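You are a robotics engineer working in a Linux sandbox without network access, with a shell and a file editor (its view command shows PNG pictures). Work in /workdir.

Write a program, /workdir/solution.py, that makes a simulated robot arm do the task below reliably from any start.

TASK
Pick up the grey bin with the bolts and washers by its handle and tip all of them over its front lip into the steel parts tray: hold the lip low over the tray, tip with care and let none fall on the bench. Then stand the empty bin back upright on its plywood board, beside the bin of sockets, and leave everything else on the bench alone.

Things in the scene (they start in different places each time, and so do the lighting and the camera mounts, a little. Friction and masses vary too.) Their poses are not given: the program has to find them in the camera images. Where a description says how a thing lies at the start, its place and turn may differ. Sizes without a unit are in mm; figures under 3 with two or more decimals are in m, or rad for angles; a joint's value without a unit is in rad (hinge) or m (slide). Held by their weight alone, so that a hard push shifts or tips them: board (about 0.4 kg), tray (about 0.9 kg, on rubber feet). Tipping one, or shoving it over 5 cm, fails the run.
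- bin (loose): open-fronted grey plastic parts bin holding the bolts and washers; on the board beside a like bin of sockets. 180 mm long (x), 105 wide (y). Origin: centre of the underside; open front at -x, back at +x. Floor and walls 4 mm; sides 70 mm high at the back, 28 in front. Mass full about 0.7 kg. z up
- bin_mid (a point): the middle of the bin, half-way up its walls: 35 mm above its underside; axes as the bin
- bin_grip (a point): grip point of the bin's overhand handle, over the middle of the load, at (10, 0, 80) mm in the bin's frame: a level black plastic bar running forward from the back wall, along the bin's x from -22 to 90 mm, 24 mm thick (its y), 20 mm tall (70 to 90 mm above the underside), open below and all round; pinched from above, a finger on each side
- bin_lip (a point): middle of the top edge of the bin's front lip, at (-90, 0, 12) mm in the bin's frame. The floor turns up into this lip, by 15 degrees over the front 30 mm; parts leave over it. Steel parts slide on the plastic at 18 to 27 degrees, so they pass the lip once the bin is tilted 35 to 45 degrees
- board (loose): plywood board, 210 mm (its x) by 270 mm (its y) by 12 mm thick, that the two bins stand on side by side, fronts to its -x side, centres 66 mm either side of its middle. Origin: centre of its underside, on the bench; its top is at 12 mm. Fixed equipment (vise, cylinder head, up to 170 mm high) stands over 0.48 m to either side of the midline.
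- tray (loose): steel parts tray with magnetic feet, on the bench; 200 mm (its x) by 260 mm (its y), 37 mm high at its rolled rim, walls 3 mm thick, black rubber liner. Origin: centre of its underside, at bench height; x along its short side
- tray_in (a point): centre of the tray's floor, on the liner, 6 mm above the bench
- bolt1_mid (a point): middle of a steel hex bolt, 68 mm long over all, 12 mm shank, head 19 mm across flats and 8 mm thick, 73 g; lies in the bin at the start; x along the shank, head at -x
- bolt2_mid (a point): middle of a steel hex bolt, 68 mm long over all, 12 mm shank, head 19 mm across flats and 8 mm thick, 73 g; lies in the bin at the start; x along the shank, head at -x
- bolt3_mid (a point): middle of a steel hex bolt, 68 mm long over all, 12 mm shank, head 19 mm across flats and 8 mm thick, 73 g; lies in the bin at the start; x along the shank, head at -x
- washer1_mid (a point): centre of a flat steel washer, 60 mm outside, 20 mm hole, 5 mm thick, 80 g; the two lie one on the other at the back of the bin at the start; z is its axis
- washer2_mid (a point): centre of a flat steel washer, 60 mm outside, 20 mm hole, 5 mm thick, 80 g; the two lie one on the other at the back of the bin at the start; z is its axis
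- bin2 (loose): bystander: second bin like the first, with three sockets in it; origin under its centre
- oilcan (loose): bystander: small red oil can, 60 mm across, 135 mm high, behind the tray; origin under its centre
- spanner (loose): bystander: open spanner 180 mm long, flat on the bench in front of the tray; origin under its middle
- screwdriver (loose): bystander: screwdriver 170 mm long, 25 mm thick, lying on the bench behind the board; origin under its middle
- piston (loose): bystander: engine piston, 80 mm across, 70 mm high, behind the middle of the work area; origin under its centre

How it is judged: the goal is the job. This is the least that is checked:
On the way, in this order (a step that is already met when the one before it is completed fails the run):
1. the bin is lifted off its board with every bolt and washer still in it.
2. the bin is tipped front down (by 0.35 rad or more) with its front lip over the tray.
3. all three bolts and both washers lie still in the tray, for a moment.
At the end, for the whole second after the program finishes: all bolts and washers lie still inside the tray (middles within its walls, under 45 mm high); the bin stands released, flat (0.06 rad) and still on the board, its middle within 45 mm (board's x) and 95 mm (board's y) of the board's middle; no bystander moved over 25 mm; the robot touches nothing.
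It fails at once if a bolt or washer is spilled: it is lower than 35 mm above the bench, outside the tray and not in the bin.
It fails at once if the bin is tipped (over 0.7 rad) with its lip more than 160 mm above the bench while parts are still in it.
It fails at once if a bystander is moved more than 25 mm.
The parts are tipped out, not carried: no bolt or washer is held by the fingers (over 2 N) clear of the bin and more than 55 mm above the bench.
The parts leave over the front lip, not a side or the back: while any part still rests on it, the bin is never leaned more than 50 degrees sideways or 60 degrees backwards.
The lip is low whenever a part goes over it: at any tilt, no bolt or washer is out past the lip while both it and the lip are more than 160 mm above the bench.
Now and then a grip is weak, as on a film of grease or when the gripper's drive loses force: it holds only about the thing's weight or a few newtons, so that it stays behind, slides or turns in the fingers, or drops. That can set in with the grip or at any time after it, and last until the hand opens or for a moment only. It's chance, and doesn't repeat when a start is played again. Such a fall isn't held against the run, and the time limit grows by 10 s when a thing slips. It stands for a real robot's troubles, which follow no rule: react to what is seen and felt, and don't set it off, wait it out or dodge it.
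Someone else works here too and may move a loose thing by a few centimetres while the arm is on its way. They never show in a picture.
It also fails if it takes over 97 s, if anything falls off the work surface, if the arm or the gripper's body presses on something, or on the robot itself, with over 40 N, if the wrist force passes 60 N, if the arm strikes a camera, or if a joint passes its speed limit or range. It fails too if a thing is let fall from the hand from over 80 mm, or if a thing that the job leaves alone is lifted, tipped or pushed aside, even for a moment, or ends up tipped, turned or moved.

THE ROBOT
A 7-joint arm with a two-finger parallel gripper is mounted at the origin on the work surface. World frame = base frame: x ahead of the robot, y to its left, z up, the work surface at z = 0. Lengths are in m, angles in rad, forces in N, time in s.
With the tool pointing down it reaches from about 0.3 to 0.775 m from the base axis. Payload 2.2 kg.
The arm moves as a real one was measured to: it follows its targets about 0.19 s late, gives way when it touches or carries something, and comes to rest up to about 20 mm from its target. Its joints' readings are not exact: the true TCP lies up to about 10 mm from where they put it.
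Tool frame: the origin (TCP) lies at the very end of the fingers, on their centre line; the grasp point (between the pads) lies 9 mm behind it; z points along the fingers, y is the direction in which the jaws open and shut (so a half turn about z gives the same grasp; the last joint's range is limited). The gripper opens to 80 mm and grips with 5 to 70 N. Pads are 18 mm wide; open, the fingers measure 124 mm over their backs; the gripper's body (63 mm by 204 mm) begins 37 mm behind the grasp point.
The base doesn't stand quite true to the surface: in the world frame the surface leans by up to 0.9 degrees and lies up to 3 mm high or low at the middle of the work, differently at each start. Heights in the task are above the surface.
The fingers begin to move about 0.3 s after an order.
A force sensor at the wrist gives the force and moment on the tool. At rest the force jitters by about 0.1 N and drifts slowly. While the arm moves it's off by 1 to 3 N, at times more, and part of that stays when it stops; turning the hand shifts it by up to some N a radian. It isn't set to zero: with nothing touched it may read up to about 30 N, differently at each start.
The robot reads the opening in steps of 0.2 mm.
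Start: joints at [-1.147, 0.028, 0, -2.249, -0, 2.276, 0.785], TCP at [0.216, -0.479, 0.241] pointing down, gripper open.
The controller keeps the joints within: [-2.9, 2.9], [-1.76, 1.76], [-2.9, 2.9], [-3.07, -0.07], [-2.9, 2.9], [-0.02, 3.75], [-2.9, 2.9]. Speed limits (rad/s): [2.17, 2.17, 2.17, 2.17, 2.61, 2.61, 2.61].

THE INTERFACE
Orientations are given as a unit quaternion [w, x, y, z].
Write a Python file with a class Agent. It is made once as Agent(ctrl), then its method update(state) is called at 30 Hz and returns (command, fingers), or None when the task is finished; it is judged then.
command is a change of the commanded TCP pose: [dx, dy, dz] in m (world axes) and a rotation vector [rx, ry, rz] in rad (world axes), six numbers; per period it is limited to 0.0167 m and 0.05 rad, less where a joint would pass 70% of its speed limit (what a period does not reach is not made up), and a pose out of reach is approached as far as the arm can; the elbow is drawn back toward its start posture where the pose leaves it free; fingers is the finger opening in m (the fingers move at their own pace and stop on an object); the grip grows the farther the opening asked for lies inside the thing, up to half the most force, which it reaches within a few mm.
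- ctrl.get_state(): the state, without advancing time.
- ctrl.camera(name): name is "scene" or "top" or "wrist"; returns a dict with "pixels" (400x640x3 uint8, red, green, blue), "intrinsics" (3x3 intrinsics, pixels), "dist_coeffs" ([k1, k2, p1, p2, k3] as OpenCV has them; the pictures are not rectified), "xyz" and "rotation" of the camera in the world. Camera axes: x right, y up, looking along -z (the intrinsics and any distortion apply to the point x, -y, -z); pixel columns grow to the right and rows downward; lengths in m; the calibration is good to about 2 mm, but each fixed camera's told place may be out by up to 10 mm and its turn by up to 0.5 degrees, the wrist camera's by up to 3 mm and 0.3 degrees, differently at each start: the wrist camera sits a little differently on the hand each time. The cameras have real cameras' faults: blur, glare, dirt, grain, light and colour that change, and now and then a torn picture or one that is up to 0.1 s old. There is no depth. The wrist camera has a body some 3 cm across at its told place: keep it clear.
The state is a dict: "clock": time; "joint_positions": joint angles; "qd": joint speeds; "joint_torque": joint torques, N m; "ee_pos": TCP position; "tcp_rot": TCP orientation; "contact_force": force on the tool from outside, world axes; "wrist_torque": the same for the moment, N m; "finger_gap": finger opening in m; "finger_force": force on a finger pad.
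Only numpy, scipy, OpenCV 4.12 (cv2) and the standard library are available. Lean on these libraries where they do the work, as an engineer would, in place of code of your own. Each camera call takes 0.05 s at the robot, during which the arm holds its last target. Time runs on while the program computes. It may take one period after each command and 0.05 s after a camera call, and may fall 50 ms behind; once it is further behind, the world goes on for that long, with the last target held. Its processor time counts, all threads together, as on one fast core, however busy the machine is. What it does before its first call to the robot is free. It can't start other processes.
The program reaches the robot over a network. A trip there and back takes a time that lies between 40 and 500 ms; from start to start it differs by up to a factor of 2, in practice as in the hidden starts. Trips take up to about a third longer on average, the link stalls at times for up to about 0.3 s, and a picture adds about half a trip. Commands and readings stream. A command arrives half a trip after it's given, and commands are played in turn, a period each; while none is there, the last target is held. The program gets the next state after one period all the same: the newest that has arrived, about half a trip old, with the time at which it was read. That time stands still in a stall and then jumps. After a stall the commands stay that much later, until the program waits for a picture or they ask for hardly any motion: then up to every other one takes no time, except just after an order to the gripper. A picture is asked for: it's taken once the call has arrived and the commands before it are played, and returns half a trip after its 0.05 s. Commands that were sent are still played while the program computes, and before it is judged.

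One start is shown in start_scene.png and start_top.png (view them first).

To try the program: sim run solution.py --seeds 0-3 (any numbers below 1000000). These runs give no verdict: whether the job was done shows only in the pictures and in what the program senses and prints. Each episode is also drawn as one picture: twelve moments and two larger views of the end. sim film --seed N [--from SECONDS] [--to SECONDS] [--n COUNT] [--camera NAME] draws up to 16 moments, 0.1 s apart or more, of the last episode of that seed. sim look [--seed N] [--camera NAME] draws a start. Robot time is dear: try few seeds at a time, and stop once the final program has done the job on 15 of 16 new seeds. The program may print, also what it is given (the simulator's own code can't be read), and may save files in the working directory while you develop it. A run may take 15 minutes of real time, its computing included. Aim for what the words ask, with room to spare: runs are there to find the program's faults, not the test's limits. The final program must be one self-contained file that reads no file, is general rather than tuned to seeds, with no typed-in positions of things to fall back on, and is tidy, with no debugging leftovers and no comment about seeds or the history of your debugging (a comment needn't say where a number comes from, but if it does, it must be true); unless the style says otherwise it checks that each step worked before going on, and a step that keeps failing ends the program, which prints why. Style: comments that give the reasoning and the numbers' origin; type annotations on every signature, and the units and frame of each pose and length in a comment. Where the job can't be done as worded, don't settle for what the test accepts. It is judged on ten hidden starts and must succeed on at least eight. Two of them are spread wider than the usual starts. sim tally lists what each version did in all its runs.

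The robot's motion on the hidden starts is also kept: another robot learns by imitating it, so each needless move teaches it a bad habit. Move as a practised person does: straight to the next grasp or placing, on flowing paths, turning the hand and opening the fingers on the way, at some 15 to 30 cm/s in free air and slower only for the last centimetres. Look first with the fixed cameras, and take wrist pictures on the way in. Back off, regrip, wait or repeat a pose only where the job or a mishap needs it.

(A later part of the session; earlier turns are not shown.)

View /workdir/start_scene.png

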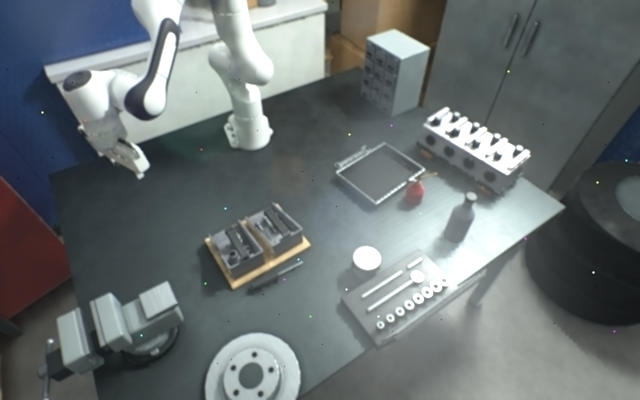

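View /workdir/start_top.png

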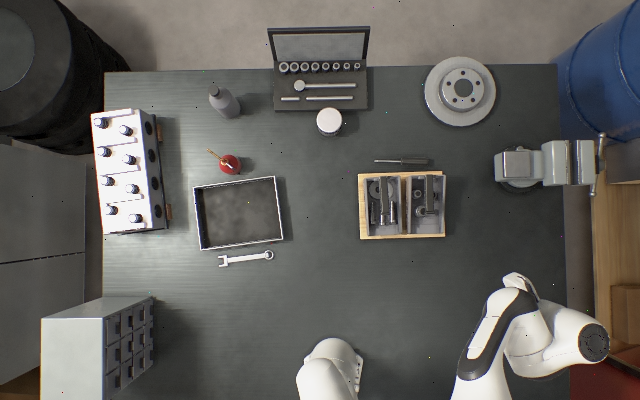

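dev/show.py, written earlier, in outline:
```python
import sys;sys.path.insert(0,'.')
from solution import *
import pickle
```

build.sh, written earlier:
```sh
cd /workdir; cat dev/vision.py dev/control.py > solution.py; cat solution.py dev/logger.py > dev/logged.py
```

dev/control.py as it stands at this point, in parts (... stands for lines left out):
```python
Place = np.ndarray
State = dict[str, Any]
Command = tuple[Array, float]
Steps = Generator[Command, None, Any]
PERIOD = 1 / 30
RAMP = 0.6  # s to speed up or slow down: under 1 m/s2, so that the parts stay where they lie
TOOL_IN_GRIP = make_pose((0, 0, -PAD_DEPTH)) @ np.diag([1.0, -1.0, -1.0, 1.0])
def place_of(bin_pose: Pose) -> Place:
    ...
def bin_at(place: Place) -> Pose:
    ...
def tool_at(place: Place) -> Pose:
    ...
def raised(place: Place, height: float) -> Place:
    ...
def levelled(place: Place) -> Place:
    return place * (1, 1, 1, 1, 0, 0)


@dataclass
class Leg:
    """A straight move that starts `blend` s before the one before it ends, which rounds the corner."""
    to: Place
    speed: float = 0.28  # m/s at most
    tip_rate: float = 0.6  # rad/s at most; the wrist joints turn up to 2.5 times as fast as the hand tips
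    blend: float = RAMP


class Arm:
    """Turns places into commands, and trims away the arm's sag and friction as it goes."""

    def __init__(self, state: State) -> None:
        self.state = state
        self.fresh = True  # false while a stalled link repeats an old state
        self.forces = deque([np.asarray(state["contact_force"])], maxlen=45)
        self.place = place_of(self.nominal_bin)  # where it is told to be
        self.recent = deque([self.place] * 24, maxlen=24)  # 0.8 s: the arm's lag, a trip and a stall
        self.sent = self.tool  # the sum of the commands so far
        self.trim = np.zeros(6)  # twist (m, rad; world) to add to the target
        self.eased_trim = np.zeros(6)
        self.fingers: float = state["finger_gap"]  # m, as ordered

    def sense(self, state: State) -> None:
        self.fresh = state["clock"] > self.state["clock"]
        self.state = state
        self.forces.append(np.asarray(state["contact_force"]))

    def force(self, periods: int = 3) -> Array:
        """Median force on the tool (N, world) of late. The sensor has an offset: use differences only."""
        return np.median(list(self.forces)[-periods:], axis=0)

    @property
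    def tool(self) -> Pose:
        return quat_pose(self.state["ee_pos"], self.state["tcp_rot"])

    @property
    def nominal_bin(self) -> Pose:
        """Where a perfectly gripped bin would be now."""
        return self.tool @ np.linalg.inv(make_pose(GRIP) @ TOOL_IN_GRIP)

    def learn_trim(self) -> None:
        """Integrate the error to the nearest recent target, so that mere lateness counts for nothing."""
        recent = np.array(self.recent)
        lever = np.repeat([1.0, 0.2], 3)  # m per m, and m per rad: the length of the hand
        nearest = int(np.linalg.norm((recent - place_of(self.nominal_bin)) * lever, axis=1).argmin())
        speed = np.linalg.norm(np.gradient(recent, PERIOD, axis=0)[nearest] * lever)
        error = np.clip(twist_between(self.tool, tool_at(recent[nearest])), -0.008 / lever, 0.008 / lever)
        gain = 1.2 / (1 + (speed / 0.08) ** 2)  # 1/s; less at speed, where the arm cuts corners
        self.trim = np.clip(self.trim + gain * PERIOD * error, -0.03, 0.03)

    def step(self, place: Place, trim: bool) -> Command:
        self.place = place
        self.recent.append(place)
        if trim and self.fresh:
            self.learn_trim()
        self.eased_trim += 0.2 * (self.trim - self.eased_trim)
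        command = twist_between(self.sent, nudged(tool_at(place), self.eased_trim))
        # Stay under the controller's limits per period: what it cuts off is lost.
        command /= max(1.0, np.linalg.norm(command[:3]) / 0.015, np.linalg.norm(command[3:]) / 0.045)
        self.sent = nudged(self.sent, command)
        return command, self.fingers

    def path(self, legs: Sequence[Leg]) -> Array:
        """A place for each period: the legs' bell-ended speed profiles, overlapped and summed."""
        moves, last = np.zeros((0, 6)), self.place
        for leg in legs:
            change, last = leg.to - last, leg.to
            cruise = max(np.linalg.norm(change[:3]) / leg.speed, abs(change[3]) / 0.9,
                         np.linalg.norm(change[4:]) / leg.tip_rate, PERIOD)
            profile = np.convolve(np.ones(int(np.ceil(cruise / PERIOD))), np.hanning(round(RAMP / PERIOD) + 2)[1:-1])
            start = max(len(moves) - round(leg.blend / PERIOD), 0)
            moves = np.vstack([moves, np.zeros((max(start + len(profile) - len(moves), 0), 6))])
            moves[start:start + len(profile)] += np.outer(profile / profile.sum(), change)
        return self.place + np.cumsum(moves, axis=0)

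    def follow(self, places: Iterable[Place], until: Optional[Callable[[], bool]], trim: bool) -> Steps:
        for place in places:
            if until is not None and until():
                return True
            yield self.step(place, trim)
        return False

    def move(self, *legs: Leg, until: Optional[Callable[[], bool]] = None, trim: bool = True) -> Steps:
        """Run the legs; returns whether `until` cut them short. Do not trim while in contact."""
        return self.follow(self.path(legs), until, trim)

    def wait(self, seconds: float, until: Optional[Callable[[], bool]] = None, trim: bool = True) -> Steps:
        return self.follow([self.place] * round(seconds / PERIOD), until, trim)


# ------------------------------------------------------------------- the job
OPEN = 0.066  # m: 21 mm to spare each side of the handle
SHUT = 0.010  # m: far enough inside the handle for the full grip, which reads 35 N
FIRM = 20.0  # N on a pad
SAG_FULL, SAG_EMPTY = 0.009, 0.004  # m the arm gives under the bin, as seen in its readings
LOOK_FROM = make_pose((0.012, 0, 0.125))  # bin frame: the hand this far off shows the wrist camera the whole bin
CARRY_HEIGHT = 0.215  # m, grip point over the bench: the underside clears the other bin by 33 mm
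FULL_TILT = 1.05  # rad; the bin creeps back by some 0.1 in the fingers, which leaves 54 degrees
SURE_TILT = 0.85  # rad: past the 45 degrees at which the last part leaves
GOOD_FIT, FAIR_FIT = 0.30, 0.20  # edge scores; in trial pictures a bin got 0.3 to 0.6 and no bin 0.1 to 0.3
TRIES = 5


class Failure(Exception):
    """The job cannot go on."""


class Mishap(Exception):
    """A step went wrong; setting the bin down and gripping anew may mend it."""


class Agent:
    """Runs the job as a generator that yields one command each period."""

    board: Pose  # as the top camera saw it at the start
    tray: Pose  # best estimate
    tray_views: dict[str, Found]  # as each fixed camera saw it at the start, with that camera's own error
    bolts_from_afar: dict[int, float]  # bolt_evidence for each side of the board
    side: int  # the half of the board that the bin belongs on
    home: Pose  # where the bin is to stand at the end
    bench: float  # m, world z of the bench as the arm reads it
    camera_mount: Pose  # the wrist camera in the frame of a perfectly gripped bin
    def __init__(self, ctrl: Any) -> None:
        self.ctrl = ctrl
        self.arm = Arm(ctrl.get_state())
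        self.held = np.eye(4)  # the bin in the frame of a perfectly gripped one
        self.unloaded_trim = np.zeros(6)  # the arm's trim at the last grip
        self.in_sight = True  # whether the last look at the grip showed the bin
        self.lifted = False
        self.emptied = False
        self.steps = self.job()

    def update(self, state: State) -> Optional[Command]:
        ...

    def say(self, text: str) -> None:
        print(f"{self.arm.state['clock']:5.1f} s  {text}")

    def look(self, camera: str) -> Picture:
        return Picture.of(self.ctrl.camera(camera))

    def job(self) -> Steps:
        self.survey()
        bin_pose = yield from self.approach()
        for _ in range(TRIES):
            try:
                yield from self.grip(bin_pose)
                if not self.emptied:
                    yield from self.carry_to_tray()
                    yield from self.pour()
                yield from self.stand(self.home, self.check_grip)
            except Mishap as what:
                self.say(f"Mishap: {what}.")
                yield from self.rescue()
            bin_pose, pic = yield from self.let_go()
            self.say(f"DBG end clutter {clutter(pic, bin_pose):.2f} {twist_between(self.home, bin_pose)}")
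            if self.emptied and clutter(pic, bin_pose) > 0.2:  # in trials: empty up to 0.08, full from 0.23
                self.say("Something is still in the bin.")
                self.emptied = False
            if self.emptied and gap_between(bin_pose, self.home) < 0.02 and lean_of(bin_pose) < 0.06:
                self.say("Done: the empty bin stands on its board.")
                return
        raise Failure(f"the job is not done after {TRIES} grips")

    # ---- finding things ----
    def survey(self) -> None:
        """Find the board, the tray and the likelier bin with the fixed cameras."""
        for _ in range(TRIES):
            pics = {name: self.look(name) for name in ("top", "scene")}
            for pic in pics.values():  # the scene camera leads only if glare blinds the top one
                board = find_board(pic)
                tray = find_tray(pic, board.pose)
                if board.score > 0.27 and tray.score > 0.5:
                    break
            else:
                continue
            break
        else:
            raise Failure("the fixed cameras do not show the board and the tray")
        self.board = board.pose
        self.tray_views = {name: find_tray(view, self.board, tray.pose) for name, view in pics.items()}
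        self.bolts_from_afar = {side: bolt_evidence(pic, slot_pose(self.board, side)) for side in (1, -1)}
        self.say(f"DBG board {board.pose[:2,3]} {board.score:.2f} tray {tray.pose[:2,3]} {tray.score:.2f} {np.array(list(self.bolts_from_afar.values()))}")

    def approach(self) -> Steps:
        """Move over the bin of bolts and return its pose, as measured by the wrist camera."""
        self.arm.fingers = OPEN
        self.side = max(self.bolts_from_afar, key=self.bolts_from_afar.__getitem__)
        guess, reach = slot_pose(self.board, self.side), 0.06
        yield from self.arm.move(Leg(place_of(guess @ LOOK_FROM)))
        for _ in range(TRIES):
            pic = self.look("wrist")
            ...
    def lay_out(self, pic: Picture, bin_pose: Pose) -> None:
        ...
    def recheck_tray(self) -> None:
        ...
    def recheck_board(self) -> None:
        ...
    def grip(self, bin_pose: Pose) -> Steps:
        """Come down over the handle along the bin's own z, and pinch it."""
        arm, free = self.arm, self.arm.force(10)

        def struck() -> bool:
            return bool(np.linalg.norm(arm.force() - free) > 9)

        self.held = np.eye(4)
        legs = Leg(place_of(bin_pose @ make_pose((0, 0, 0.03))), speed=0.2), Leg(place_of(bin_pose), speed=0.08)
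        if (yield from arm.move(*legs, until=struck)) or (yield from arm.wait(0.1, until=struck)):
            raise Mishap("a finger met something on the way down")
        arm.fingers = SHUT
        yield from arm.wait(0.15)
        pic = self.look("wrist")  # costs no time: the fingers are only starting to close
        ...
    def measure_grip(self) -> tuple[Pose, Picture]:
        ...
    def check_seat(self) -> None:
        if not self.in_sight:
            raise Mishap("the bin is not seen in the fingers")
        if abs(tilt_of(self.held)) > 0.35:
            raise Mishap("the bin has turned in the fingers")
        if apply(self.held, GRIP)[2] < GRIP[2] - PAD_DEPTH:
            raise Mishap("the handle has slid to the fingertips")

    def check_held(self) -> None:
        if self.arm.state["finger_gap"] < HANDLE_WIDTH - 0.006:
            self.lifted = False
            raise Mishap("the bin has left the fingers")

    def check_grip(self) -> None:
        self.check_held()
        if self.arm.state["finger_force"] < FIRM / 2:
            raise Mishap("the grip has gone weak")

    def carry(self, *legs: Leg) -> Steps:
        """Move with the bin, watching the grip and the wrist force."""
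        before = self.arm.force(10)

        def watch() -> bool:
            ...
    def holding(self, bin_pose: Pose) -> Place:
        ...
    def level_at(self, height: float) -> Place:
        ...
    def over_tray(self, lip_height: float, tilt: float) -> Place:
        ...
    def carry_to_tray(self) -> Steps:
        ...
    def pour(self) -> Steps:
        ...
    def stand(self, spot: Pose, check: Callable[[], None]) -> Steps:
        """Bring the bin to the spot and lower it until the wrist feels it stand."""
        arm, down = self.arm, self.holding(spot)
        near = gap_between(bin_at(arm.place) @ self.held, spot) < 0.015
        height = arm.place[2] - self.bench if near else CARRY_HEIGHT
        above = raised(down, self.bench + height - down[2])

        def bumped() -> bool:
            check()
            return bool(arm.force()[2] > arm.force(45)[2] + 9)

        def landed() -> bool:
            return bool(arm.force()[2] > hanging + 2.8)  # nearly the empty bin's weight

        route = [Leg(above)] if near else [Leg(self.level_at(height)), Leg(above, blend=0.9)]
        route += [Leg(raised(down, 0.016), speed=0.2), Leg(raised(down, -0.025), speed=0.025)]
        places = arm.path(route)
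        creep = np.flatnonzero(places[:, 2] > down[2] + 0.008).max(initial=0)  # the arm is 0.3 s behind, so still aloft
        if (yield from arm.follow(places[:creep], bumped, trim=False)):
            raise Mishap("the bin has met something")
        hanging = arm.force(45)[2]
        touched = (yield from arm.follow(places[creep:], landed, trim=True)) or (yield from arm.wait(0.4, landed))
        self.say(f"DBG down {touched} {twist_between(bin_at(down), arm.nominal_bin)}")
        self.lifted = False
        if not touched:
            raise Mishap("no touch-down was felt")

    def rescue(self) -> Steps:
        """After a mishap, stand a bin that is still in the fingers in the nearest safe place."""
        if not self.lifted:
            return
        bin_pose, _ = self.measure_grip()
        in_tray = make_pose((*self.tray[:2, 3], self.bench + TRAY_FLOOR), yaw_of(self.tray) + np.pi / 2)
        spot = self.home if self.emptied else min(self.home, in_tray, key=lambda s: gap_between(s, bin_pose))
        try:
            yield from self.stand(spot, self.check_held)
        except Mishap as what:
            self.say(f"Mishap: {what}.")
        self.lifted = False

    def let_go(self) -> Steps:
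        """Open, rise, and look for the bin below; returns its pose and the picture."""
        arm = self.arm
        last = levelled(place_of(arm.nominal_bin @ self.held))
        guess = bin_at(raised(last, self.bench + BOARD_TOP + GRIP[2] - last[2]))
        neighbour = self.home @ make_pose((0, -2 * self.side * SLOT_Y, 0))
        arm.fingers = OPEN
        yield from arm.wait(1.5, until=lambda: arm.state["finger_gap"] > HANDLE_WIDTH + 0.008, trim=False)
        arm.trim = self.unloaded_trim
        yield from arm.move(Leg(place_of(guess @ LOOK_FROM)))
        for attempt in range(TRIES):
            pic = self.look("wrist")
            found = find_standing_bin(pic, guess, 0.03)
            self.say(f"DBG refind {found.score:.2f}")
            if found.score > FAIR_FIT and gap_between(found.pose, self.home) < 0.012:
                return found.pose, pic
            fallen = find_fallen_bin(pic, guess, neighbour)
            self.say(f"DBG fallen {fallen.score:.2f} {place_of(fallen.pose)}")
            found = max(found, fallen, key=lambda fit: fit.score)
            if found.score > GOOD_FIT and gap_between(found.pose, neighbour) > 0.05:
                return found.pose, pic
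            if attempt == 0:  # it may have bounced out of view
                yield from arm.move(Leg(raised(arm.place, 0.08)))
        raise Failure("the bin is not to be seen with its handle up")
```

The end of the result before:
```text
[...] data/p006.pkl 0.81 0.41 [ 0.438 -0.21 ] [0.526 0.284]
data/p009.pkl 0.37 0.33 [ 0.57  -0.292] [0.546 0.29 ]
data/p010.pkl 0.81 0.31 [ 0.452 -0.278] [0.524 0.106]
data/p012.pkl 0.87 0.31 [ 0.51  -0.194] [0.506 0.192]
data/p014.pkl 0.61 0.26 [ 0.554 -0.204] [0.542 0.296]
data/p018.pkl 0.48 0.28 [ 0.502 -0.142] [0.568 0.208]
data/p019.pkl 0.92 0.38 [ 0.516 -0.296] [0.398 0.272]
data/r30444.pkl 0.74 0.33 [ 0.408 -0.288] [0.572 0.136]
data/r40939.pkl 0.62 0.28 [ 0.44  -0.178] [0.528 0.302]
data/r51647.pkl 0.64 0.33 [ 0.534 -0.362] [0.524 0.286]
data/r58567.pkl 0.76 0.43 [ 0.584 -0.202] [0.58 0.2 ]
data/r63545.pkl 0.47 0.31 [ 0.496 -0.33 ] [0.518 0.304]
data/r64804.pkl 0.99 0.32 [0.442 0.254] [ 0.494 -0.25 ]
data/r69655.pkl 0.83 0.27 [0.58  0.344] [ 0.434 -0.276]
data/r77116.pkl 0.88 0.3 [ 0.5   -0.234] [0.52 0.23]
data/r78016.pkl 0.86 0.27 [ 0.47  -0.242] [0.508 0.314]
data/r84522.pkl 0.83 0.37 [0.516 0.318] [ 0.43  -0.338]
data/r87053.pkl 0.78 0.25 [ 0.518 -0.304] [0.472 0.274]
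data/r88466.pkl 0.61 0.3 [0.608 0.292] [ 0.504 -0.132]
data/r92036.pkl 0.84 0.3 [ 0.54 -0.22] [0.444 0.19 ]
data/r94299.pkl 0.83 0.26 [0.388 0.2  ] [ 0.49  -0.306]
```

```bash
cd /workdir; python3 - <<'E'
import sys;sys.path.insert(0,'dev');sys.path.insert(0,'.')
from show import *
L=pickle.load(open('data/r54971.pkl','rb'))['log'];P=pickle.load(open('data/r54971.pkl','rb'))['pics']
for l in L:
    s=l[0]
    if 5.8<s['clock']<7.8: print('%.2f'%s['clock'],s['ee_pos'].round(3),'%.1f %.4f'%(s['finger_force'],s['finger_gap']),(s['contact_force']-L[0][0]['contact_force']).round(1))
I=[]
for i,J in (('54971',(4,5,6)),('88466',(4,6,7)),('65019',(8,10,12))):
    P=pickle.load(open(f'data/r{i}.pkl','rb'))['pics'];I.append(np.hstack([P[j][1]['pixels'][...,::-1] for j in J]))
cv2.imwrite('m2.png',np.vstack(I))
E
```

View /workdir/m2.png

View /workdir/pics/film_60_45.png

```text
5.83 [ 0.54  -0.15   0.088] 0.0 0.0344 [-0.5  0.1  0.2]
5.87 [ 0.54  -0.151  0.088] 0.0 0.0312 [-0.5  0.3  0. ]
5.90 [ 0.54  -0.151  0.088] 0.0 0.0278 [-0.5  0.4  0. ]
5.93 [ 0.54  -0.15   0.088] 1.0 0.0246 [-1.1  2.2  1.6]
5.97 [ 0.54  -0.15   0.088] 35.0 0.0237 [-1.5  0.2  2.6]
6.00 [ 0.54  -0.15   0.088] 35.0 0.0237 [-2.1  0.7  4. ]
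6.03 [ 0.54  -0.15   0.088] 35.0 0.0237 [-2.3  1.   4. ]
6.07 [ 0.54  -0.15   0.088] 35.0 0.0237 [-2.2  1.1  4.1]
6.10 [ 0.54  -0.15   0.088] 35.0 0.0237 [-2.1  1.   4.4]
6.13 [ 0.54  -0.15   0.088] 35.0 0.0237 [-1.2  1.   2.6]
6.16 [ 0.54  -0.15   0.088] 17.9 0.0239 [-1.   1.1  1.2]
6.18 [ 0.54  -0.15   0.088] 14.1 0.0239 [-1.1  0.9  1.1]
6.22 [ 0.54  -0.15   0.088] 12.8 0.0239 [-0.7  0.7  1.1]
6.22 [ 0.54  -0.15   0.088] 12.8 0.0239 [-0.7  0.7  1.1]
6.30 [ 0.54  -0.15   0.088] 12.4 0.0239 [-0.4  0.6  0.9]
6.33 [ 0.54  -0.15   0.088] 12.4 0.0239 [-0.4  0.4 -0.2]
6.36 [ 0.54  -0.15   0.088] 12.4 0.0239 [-0.2  0.5 -0.9]
6.39 [ 0.54  -0.15   0.088] 12.4 0.0239 [-0.6  0.7 -1.1]
6.42 [ 0.54  -0.15   0.088] 12.4 0.0239 [-0.8  0.5 -0.9]
6.47 [ 0.541 -0.15   0.088] 12.4 0.0239 [-0.9  0.6 -1.1]
6.48 [ 0.541 -0.15   0.089] 12.4 0.0239 [-0.9  0.7 -1.4]
6.53 [ 0.541 -0.15   0.089] 12.4 0.0239 [-0.8  0.8 -1.7]
6.57 [ 0.542 -0.15   0.091] 12.4 0.0239 [-0.7  1.2 -2.6]
6.60 [ 0.543 -0.15   0.093] 12.4 0.0239 [-0.8  1.7 -2.6]
6.63 [ 0.543 -0.15   0.095] 12.4 0.0239 [-0.7  1.4 -2.5]
6.67 [ 0.544 -0.15   0.099] 12.4 0.0239 [-0.6  1.2 -2.2]
6.70 [ 0.545 -0.15   0.103] 12.4 0.0239 [-0.6  2.1 -3.2]
6.73 [ 0.545 -0.15   0.107] 12.4 0.0235 [-0.6  1.4 -3.1]
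6.76 [ 0.546 -0.15   0.111] 0.0 0.0192 [-0.6  0.4 -2.1]
7.58 [ 0.545 -0.117  0.206] 0.0 0.0100 [-0.5  0.5  0.1]
7.59 [ 0.545 -0.117  0.206] 0.0 0.0100 [-0.5  0.5 -0.2]
7.63 [ 0.545 -0.117  0.206] 0.0 0.0100 [-0.4  0.3  0.1]
7.67 [ 0.545 -0.117  0.206] 0.0 0.0100 [-0.4  0.2  0.1]
7.70 [ 0.545 -0.117  0.206] 0.0 0.0100 [-0.4  0.3  0.1]
7.71 [ 0.545 -0.117  0.206] 0.0 0.0100 [-0.6  0.1  0. ]
7.71 [ 0.545 -0.117  0.206] 0.0 0.0100 [-0.6  0.1  0. ]
7.71 [ 0.545 -0.117  0.206] 0.0 0.0100 [-0.6  0.1  0. ]
```

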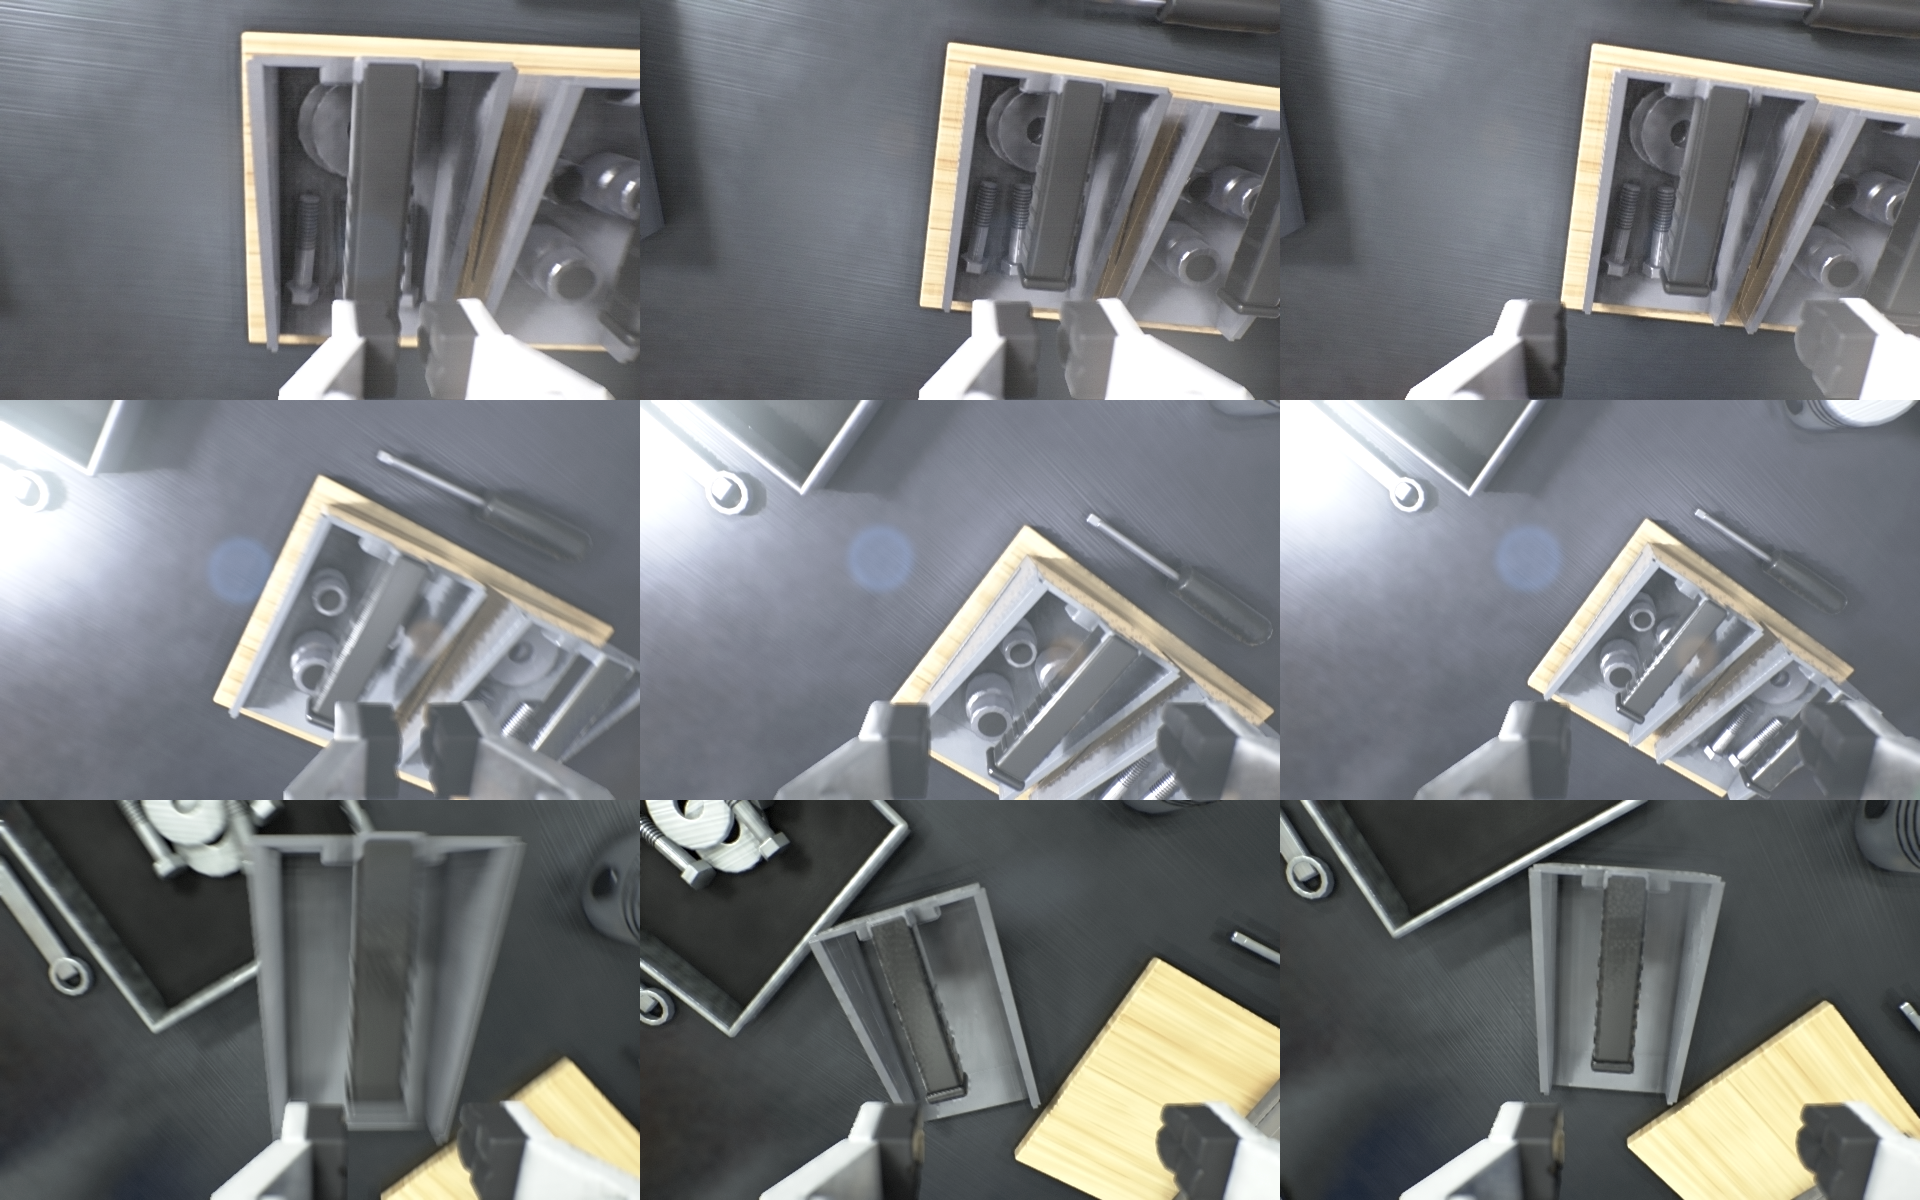

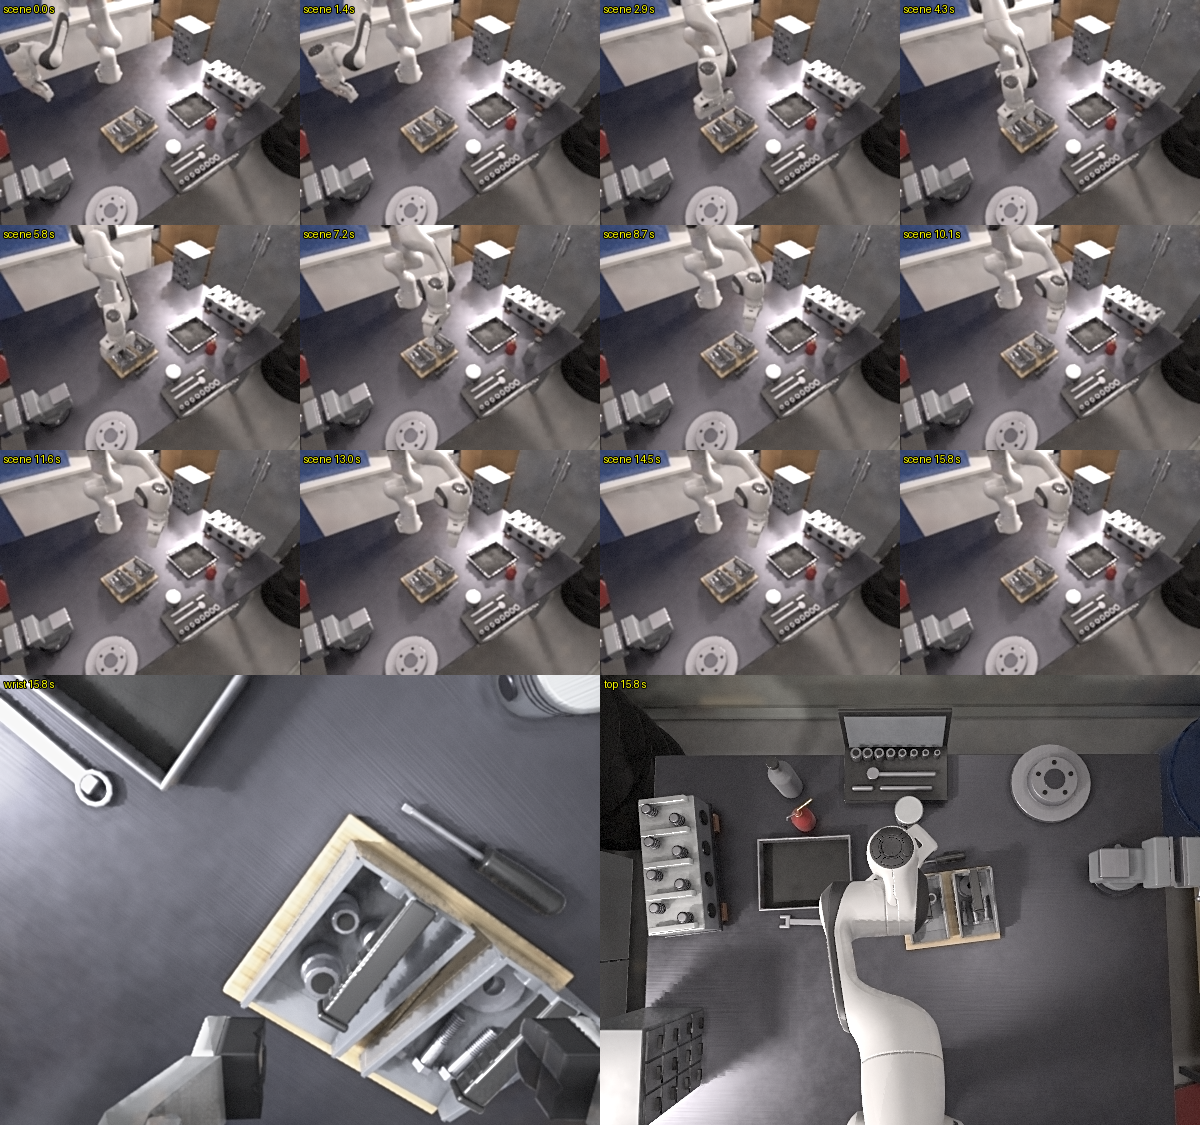

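```bash
cd /workdir; python3 - <<'E'
c=open('dev/control.py').read()
def rep(a,b):
    global c
    assert c.count(a)==1,(a,c.count(a)); c=c.replace(a,b)
rep("FIRM = 20.0  # N on a pad","FIRM = 22.0  # N on a pad; a sound grip was not seen under 29 N, and a weak one read 12 N")
rep('''    def check_held(self) -> None:
        if self.arm.state["finger_gap"] < HANDLE_WIDTH - 0.006:
            self.lifted = False
            raise Mishap("the bin has left the fingers")

    def check_grip(self) -> None:
        self.check_held()
        if self.arm.state["finger_force"] < FIRM / 2:
''','''    def check_held(self) -> None:
        if self.arm.state["finger_gap"] < HANDLE_WIDTH - 0.004:
            self.lifted = False
            raise Mishap("the bin has left the fingers")
        self.last_seen = self.arm.nominal_bin @ self.held

    def check_grip(self) -> None:
        self.check_held()
        if self.arm.state["finger_force"] < FIRM:
''')
rep('''        self.held = np.eye(4)
        legs =''','''        self.held, self.picked, self.last_seen = np.eye(4), bin_pose, bin_pose
        legs =''')
rep("    camera_mount: Pose","    picked: Pose  # where the bin stood when it was last gripped\n    last_seen: Pose  # where the bin was last seen, or felt in the fingers\n    camera_mount: Pose")
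rep('''        def landed() -> bool:
''','''        def landed() -> bool:
            self.check_held()
''')
rep('''        route = [Leg(above)] if near else [Leg(self.level_at(height)), Leg(above, blend=0.9)]
        route += [Leg(raised(down, 0.016), speed=0.2), Leg(raised(down, -0.025), speed=0.025)]
        places = arm.path(route)
''','''        route = [] if near else [Leg(self.level_at(CARRY_HEIGHT)), Leg(above, blend=0.9)]
        places = arm.path([*route, Leg(raised(down, 0.016), speed=0.2), Leg(raised(down, -0.025), speed=0.025)])
''')
rep('''        height = arm.place[2] - self.bench if near else CARRY_HEIGHT
        above = raised(down, self.bench + height - down[2])
''','''        above = raised(down, self.bench + CARRY_HEIGHT - down[2])
''')
rep("self.held, spot) < 0.015","self.held, spot) < 0.012")
a=c.index('    def rescue(');
c=c[:a]+'''    def rescue(self) -> Steps:
        """After a mishap, stand a bin that is still in the fingers in the nearest safe place."""
        arm = self.arm
        yield from arm.wait(0.1, trim=False)  # time for the fingers to close if the bin has gone
        self.check_held()
        if np.linalg.norm(arm.place[:3] - place_of(self.picked)[:3]) < 0.015:  # hardly lifted yet
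            yield from arm.move(Leg(place_of(self.picked)), trim=False)
            return
        if arm.state["finger_force"] > FIRM or abs(arm.place[4]) > 0.1:  # a level, failing grip leaves no time to look
            self.measure_grip()
        in_tray = make_pose((*self.tray[:2, 3], self.bench + TRAY_FLOOR), yaw_of(self.tray) + np.pi / 2)
        spots = [self.home] if self.emptied else [self.home, in_tray]
        yield from self.stand(min(spots, key=lambda spot: gap_between(spot, self.last_seen)), self.check_held)

    def let_go(self) -> Steps:
        arm = self.arm
        arm.fingers = OPEN
        yield from arm.wait(1.5, until=lambda: arm.state["finger_gap"] > HANDLE_WIDTH + 0.008, trim=False)
        self.lifted, arm.trim = False, self.unloaded_trim

    def find_again(self) -> Steps:
        """Rise and look for the bin, where it was let go or else picked up; returns its pose and the picture."""
        neighbour = self.home @ make_pose((0, -2 * self.side * SLOT_Y, 0))
        places = deque([(self.last_seen, 0.0), (self.last_seen, 0.08), (self.picked, 0.04)])  # with extra height, m
        for _ in range(TRIES):
            if not places:
                break
            where, higher = places.popleft()
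            level = levelled(place_of(where))
            guess = bin_at(raised(level, self.bench + BOARD_TOP + GRIP[2] - level[2]))
            yield from self.arm.move(Leg(raised(place_of(guess @ LOOK_FROM), higher)))
            pic = self.look("wrist")
            found = find_standing_bin(pic, guess, 0.03)
            self.say(f"DBG refind {found.score:.2f}")
            if found.score > FAIR_FIT and gap_between(found.pose, self.home) < 0.012 and self.emptied:
                return found.pose, pic
            found = max(found, find_fallen_bin(pic, guess, neighbour), key=lambda fit: fit.score)
            self.say(f"DBG fallen {found.score:.2f} {place_of(found.pose)}")
            if found.score > GOOD_FIT and gap_between(found.pose, neighbour) > 0.05:
                if found.score > 0.45 or gap_between(found.pose, guess) < 0.03:
                    return found.pose, pic
                places.appendleft((found.pose, 0.0))  # a middling fit near the picture's edge: look from right above
        raise Failure("the bin is not to be seen with its handle up")
'''
a=c.index('    def job(');b=c.index("        self.board = board.pose")
c=c[:a]+'''    def job(self) -> Steps:
        self.survey()
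        bin_pose = yield from self.approach()
        for _ in range(TRIES):
            yield from self.attempt(self.handle(bin_pose))
            if self.lifted:
                yield from self.attempt(self.rescue())
            yield from self.let_go()
            bin_pose, pic = yield from self.find_again()
            self.say(f"DBG end clutter {clutter(pic, bin_pose):.2f} {twist_between(self.home, bin_pose)}")
            if self.emptied and gap_between(bin_pose, self.home) < 0.02 and lean_of(bin_pose) < 0.06:
                if clutter(pic, bin_pose) < 0.2:  # in trials: empty up to 0.12, full from 0.23
                    self.say("Done: the empty bin stands on its board.")
                    return
                self.say("Something is still in the bin.")
                self.emptied = False
        raise Failure(f"the job is not done after {TRIES} grips")

    def handle(self, bin_pose: Pose) -> Steps:
        """Everything that is still to do, in one grip."""
        yield from self.grip(bin_pose)
        if not self.emptied:
            yield from self.carry_to_tray()
            yield from self.pour()
        yield from self.stand(self.home, self.check_grip)

    def attempt(self, steps: Steps) -> Steps:
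        try:
            yield from steps
        except Mishap as what:
            self.say(f"Mishap: {what}.")

    # ---- finding things ----
    def survey(self) -> None:
        """Find the board, the tray and the likelier bin. The scene camera leads if the top one fails."""
        pics = {name: self.look(name) for name in ("top", "scene")}
        for name in ("top", "scene") * 3:
            pic = pics[name]
            board = find_board(pic)
            tray = find_tray(pic, board.pose)
            if board.score > 0.26 and tray.score > 0.45:  # in trials nothing but the tray got over 0.32
                break
            pics[name] = self.look(name)
        else:
            raise Failure("the fixed cameras do not show the board and the tray")
'''+c[b:]
open('dev/control.py','w').write(c)
E
sh dev/build.sh; . dev/mk.sh; mk stay "True,99,0.02385" "True";  mk dropback "False,0.45,0.04" "s.emptied and a.place[3]<1.1"; mk weak "False,99,0.02378" "s.lifted"; mk turnback "True,0.5,0.02385" "s.emptied and a.place[4]<1.0"
(cat dev/logged.py; cat <<'E'
_L=Agent
class Agent(_L):
    def survey(s):
        super().survey()
        s.board=nudged(s.board,np.array([.025,-.03,0,0,0,.1]))
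        for v in s.tray_views.values(): v.pose=nudged(v.pose,np.array([-.035,.02,0,0,0,-.1]))
E
) > dev/inj_moved.py
for p in stay:45 dropback:46 weak:47 turnback:48 moved:49; do sim run dev/inj_${p%:*}.py --seeds ${p#*:} | cut -c1-170 | grep -v "real\|printed\|1 run" ; done
```

```text
seed 45: ran (38.33 s, 1.57 s of it while the program computed)
  peaks (forces smoothed over 0.04 s; joint_speed as a share of its limit): {'wrist_N': 8.96, 'joint_speed': 0.33}
    id 88466
      0.0 s  DBG board [ 0.504 -0.132] 0.61 tray [0.596 0.282] 0.93 [0.024 0.167]
      2.8 s  DBG bin 0.52 bolts 0.68 [-0.005  0.003  0.003 -0.007 -0.022  0.015]
      2.8 s  DBG displaced False [-0.     0.008] tray [-0.007  0.001] scene [-0.02   0.014]
    INJECT 4.8
      5.2 s  DBG at grip [-0.    -0.001  0.001  0.002  0.01  -0.003] fit 0.39 miss [-0.002  0.003  0.   ]
      8.6 s  DBG tray top 0.57 [ 0.002 -0.004  0.     0.     0.    -0.   ]
      8.6 s  DBG held 0.49 [-0.002  0.001 -0.    -0.003  0.016 -0.009]
     13.5 s  DBG held 0.42 [-0.011  0.001 -0.004 -0.001 -0.86  -0.002]
     13.5 s  DBG tilt 0.16 bolts 0.00
     13.5 s  Mishap: the bin has turned in the fingers.
     14.2 s  DBG held 0.43 [-0.014  0.001 -0.006  0.001 -0.83  -0.   ]
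     17.0 s  DBG down True [-0.006 -0.001 -0.005 -0.002  0.004  0.007]
     19.6 s  DBG refind 0.67
     19.6 s  DBG fallen 0.67 [ 0.588  0.295  0.091  1.629  0.003 -0.023]
     19.6 s  DBG end clutter 0.23 [ 0.085  0.482 -0.004 -0.013 -0.021  1.484]
     22.6 s  DBG at grip [-0.005 -0.003 -0.001 -0.002  0.02   0.008] fit 0.46 miss [ 0.003 -0.     0.001]
     24.2 s  DBG tray top 0.61 [ 0.002 -0.002  0.     0.     0.    -0.   ]
     24.2 s  DBG held 0.46 [ 0.003  0.001  0.001 -0.001 -0.02  -0.008]
     29.1 s  DBG held 0.37 [ 0.003  0.001  0.001  0.    -0.066 -0.004]
     29.1 s  DBG tilt 0.99 bolts 0.00
     29.1 s  DBG board 0.90 [-0.002  0.     0.     0.     0.    -0.01 ]
     34.8 s  DBG down True [-0.006  0.     0.002 -0.015  0.007 -0.011]
     36.5 s  DBG refind 0.57
     36.5 s  DBG end clutter 0.03 [-0.002 -0.002  0.    -0.013 -0.005 -0.015]
     36.5 s  Done: the empty bin stands on its board.
seed 45 drawn, picture: /workdir/pics/film_61_45.png
seed 46: ran (31.64 s, 1.97 s of it while the program computed)
  peaks (forces smoothed over 0.04 s; joint_speed as a share of its limit): {'wrist_N': 8.51, 'joint_speed': 0.44}
    id 97778
      0.0 s  DBG board [ 0.59  -0.188] 0.72 tray [0.492 0.176] 0.94 [0.996 0.026]
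      3.2 s  DBG bin 0.45 bolts 0.67 [ 0.004 -0.001  0.003 -0.016 -0.02   0.037]
      3.2 s  DBG displaced False [-0.003 -0.002] tray [0.002 0.003] scene [0.004 0.004]
      5.6 s  DBG at grip [-0.001 -0.001  0.001 -0.004  0.016  0.001] fit 0.28 miss [-0.001  0.003 -0.002]
      8.9 s  DBG tray top 0.55 [ 0.    0.    0.    0.    0.   -0.01]
      8.9 s  DBG held 0.27 [-0.002  0.001  0.001 -0.002  0.028 -0.005]
     14.0 s  DBG held 0.34 [-0.002  0.001  0.001 -0.004  0.024 -0.002]
     14.0 s  DBG tilt 1.04 bolts 0.04
     14.0 s  DBG board 0.97 [ 0.  0.  0.  0.  0. -0.]
    INJECT 17.0833
     17.6 s  Mishap: the grip has gone weak.
     18.3 s  Mishap: the bin has left the fingers.
     20.1 s  DBG refind 0.27
     20.1 s  DBG fallen 0.44 [0.543 0.011 0.112 0.84  0.138 0.145]
     21.8 s  DBG refind 0.24
     21.8 s  DBG fallen 0.43 [0.542 0.013 0.112 0.841 0.149 0.114]
     21.8 s  DBG end clutter 0.06 [-0.053  0.139  0.016  0.172 -0.085  0.77 ]
     24.7 s  DBG at grip [-0.006 -0.001  0.004 -0.007  0.006 -0.001] fit 0.28 miss [ 0.002 -0.001 -0.004]
     28.1 s  DBG down True [-0.007 -0.001  0.007 -0.005 -0.002  0.018]
     29.8 s  DBG refind 0.48
     29.8 s  DBG end clutter 0.05 [ 0.001 -0.002  0.001 -0.019 -0.011 -0.003]
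     29.8 s  Done: the empty bin stands on its board.
seed 46 drawn, picture: /workdir/pics/film_62_46.png
seed 47: ran (30.83 s, 1.26 s of it while the program computed)
  peaks (forces smoothed over 0.04 s; joint_speed as a share of its limit): {'wrist_N': 8.44, 'joint_speed': 0.34}
    id 99220
      0.0 s  DBG board [ 0.54  -0.222] 0.72 tray [0.556 0.236] 0.94 [0.024 0.11 ]
      2.5 s  DBG bin 0.53 bolts 0.96 [-0.007 -0.018  0.    -0.029  0.003 -0.007]
      2.5 s  DBG displaced False [-0.002  0.008] tray [-0.006 -0.018] scene [-0.006 -0.018]
      4.7 s  DBG at grip [-0.001 -0.     0.001  0.004  0.014 -0.001] fit 0.42 miss [-0.002  0.003  0.001]
    INJECT 5.2667
      5.9 s  Mishap: the grip has gone weak.
      8.0 s  DBG down True [-0.006  0.002  0.001  0.001  0.011  0.008]
      9.7 s  DBG refind 0.51
      9.7 s  DBG fallen 0.52 [ 0.528 -0.308  0.093 -0.15   0.015 -0.019]
      9.7 s  DBG end clutter 0.44 [-0.004 -0.002  0.    -0.022 -0.012  0.006]
     12.5 s  DBG at grip [-0.002  0.001 -0.001  0.008  0.011 -0.   ] fit 0.36 miss [-0.001  0.003  0.001]
     16.2 s  DBG tray top 0.57 [ 0.002 -0.002  0.     0.     0.    -0.01 ]
     16.2 s  DBG held 0.56 [-0.001  0.001 -0.003 -0.     0.006 -0.006]
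     21.1 s  DBG held 0.45 [-0.001  0.001 -0.002  0.    -0.005 -0.005]
     21.1 s  DBG tilt 1.03 bolts 0.01
     21.1 s  DBG board 1.06 [ 0.    0.    0.    0.    0.   -0.01]
     27.1 s  DBG down True [-0.005  0.003  0.003  0.006  0.006  0.025]
     28.9 s  DBG refind 0.56
     28.9 s  DBG end clutter 0.05 [-0.001 -0.002  0.    -0.021  0.001  0.004]
     28.9 s  Done: the empty bin stands on its board.
seed 47 drawn, picture: /workdir/pics/film_63_47.png
seed 48: ran (30.79 s, 1.29 s of it while the program computed)
  peaks (forces smoothed over 0.04 s; joint_speed as a share of its limit): {'wrist_N': 19.62, 'joint_speed': 0.42}
    id 84886
      0.0 s  DBG board [ 0.534 -0.288] 0.86 tray [0.424 0.284] 0.95 [0.007 0.434]
      2.6 s  DBG bin 0.54 bolts 0.68 [-0.003 -0.004  0.003 -0.025 -0.009 -0.009]
      2.6 s  DBG displaced False [-0.003  0.   ] tray [-0.002 -0.005] scene [-0.002 -0.006]
      5.1 s  DBG at grip [-0.002 -0.001 -0.     0.001  0.019  0.001] fit 0.30 miss [-0.001  0.003  0.002]
      9.1 s  DBG tray top 0.51 [-0.002 -0.002  0.     0.     0.     0.01 ]
      9.1 s  DBG held 0.29 [-0.001  0.002  0.002 -0.002  0.028 -0.01 ]
     14.1 s  DBG held 0.37 [-0.001  0.003  0.002 -0.004  0.027 -0.002]
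     14.1 s  DBG tilt 1.03 bolts 0.04
     14.1 s  DBG board 1.24 [ 0.    0.    0.    0.    0.   -0.01]
    INJECT 14.9833
     19.8 s  DBG down True [-0.005  0.002  0.033 -0.007  0.018  0.034]
     21.4 s  DBG refind 0.19
     21.4 s  DBG fallen 0.53 [ 0.46  -0.365  0.094  0.165  0.004 -0.029]
     21.4 s  DBG end clutter 0.12 [-0.085 -0.01  -0.001 -0.028 -0.007  0.094]
     24.4 s  DBG at grip [-0.002  0.003  0.001  0.006  0.014 -0.02 ] fit 0.44 miss [-0.     0.001  0.   ]
     27.4 s  DBG down True [-0.006  0.003  0.002 -0.     0.007  0.015]
     29.1 s  DBG refind 0.55
     29.1 s  DBG end clutter 0.06 [-0.001 -0.     0.    -0.023 -0.009  0.009]
     29.1 s  Done: the empty bin stands on its board.
seed 48 drawn, picture: /workdir/pics/film_64_48.png
seed 49: ran (22.85 s, 0.67 s of it while the program computed)
  peaks (forces smoothed over 0.04 s; joint_speed as a share of its limit): {'wrist_N': 9.22, 'joint_speed': 0.39}
    id 60361
      0.0 s  DBG board [ 0.486 -0.31 ] 0.91 tray [0.42  0.114] 0.97 [0.03  0.327]
      2.5 s  DBG bin 0.49 bolts 0.96 [-0.029  0.019 -0.    -0.004 -0.002 -0.104]
      2.5 s  DBG displaced False [-0.003  0.004] tray [-0.006  0.006] scene [-0.006  0.006]
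      4.8 s  DBG at grip [-0.001 -0.002  0.001  0.006  0.013  0.02 ] fit 0.42 miss [0.    0.005 0.   ]
      8.4 s  DBG tray top 0.60 [ 0.036 -0.02   0.     0.     0.     0.09 ]
      8.4 s  DBG tray scene 0.63 [ 0.036 -0.022  0.     0.     0.     0.1  ]
      8.4 s  The tray was moved.
      8.4 s  DBG held 0.32 [-0.001 -0.002  0.001 -0.006  0.019 -0.   ]
     13.5 s  DBG held 0.43 [-0.001 -0.001  0.001  0.    -0.022 -0.001]
     13.5 s  DBG tilt 0.99 bolts 0.01
     13.5 s  DBG board 1.21 [-0.026  0.03   0.     0.     0.    -0.1  ]
     13.5 s  The board was moved.
     19.4 s  DBG down True [-0.005  0.004  0.002  0.004  0.007  0.007]
     21.0 s  DBG refind 0.57
     21.0 s  DBG end clutter 0.03 [-0.001 -0.     0.001 -0.009 -0.003 -0.005]
     21.0 s  Done: the empty bin stands on its board.
seed 49 drawn, picture: /workdir/pics/film_65_49.png
```

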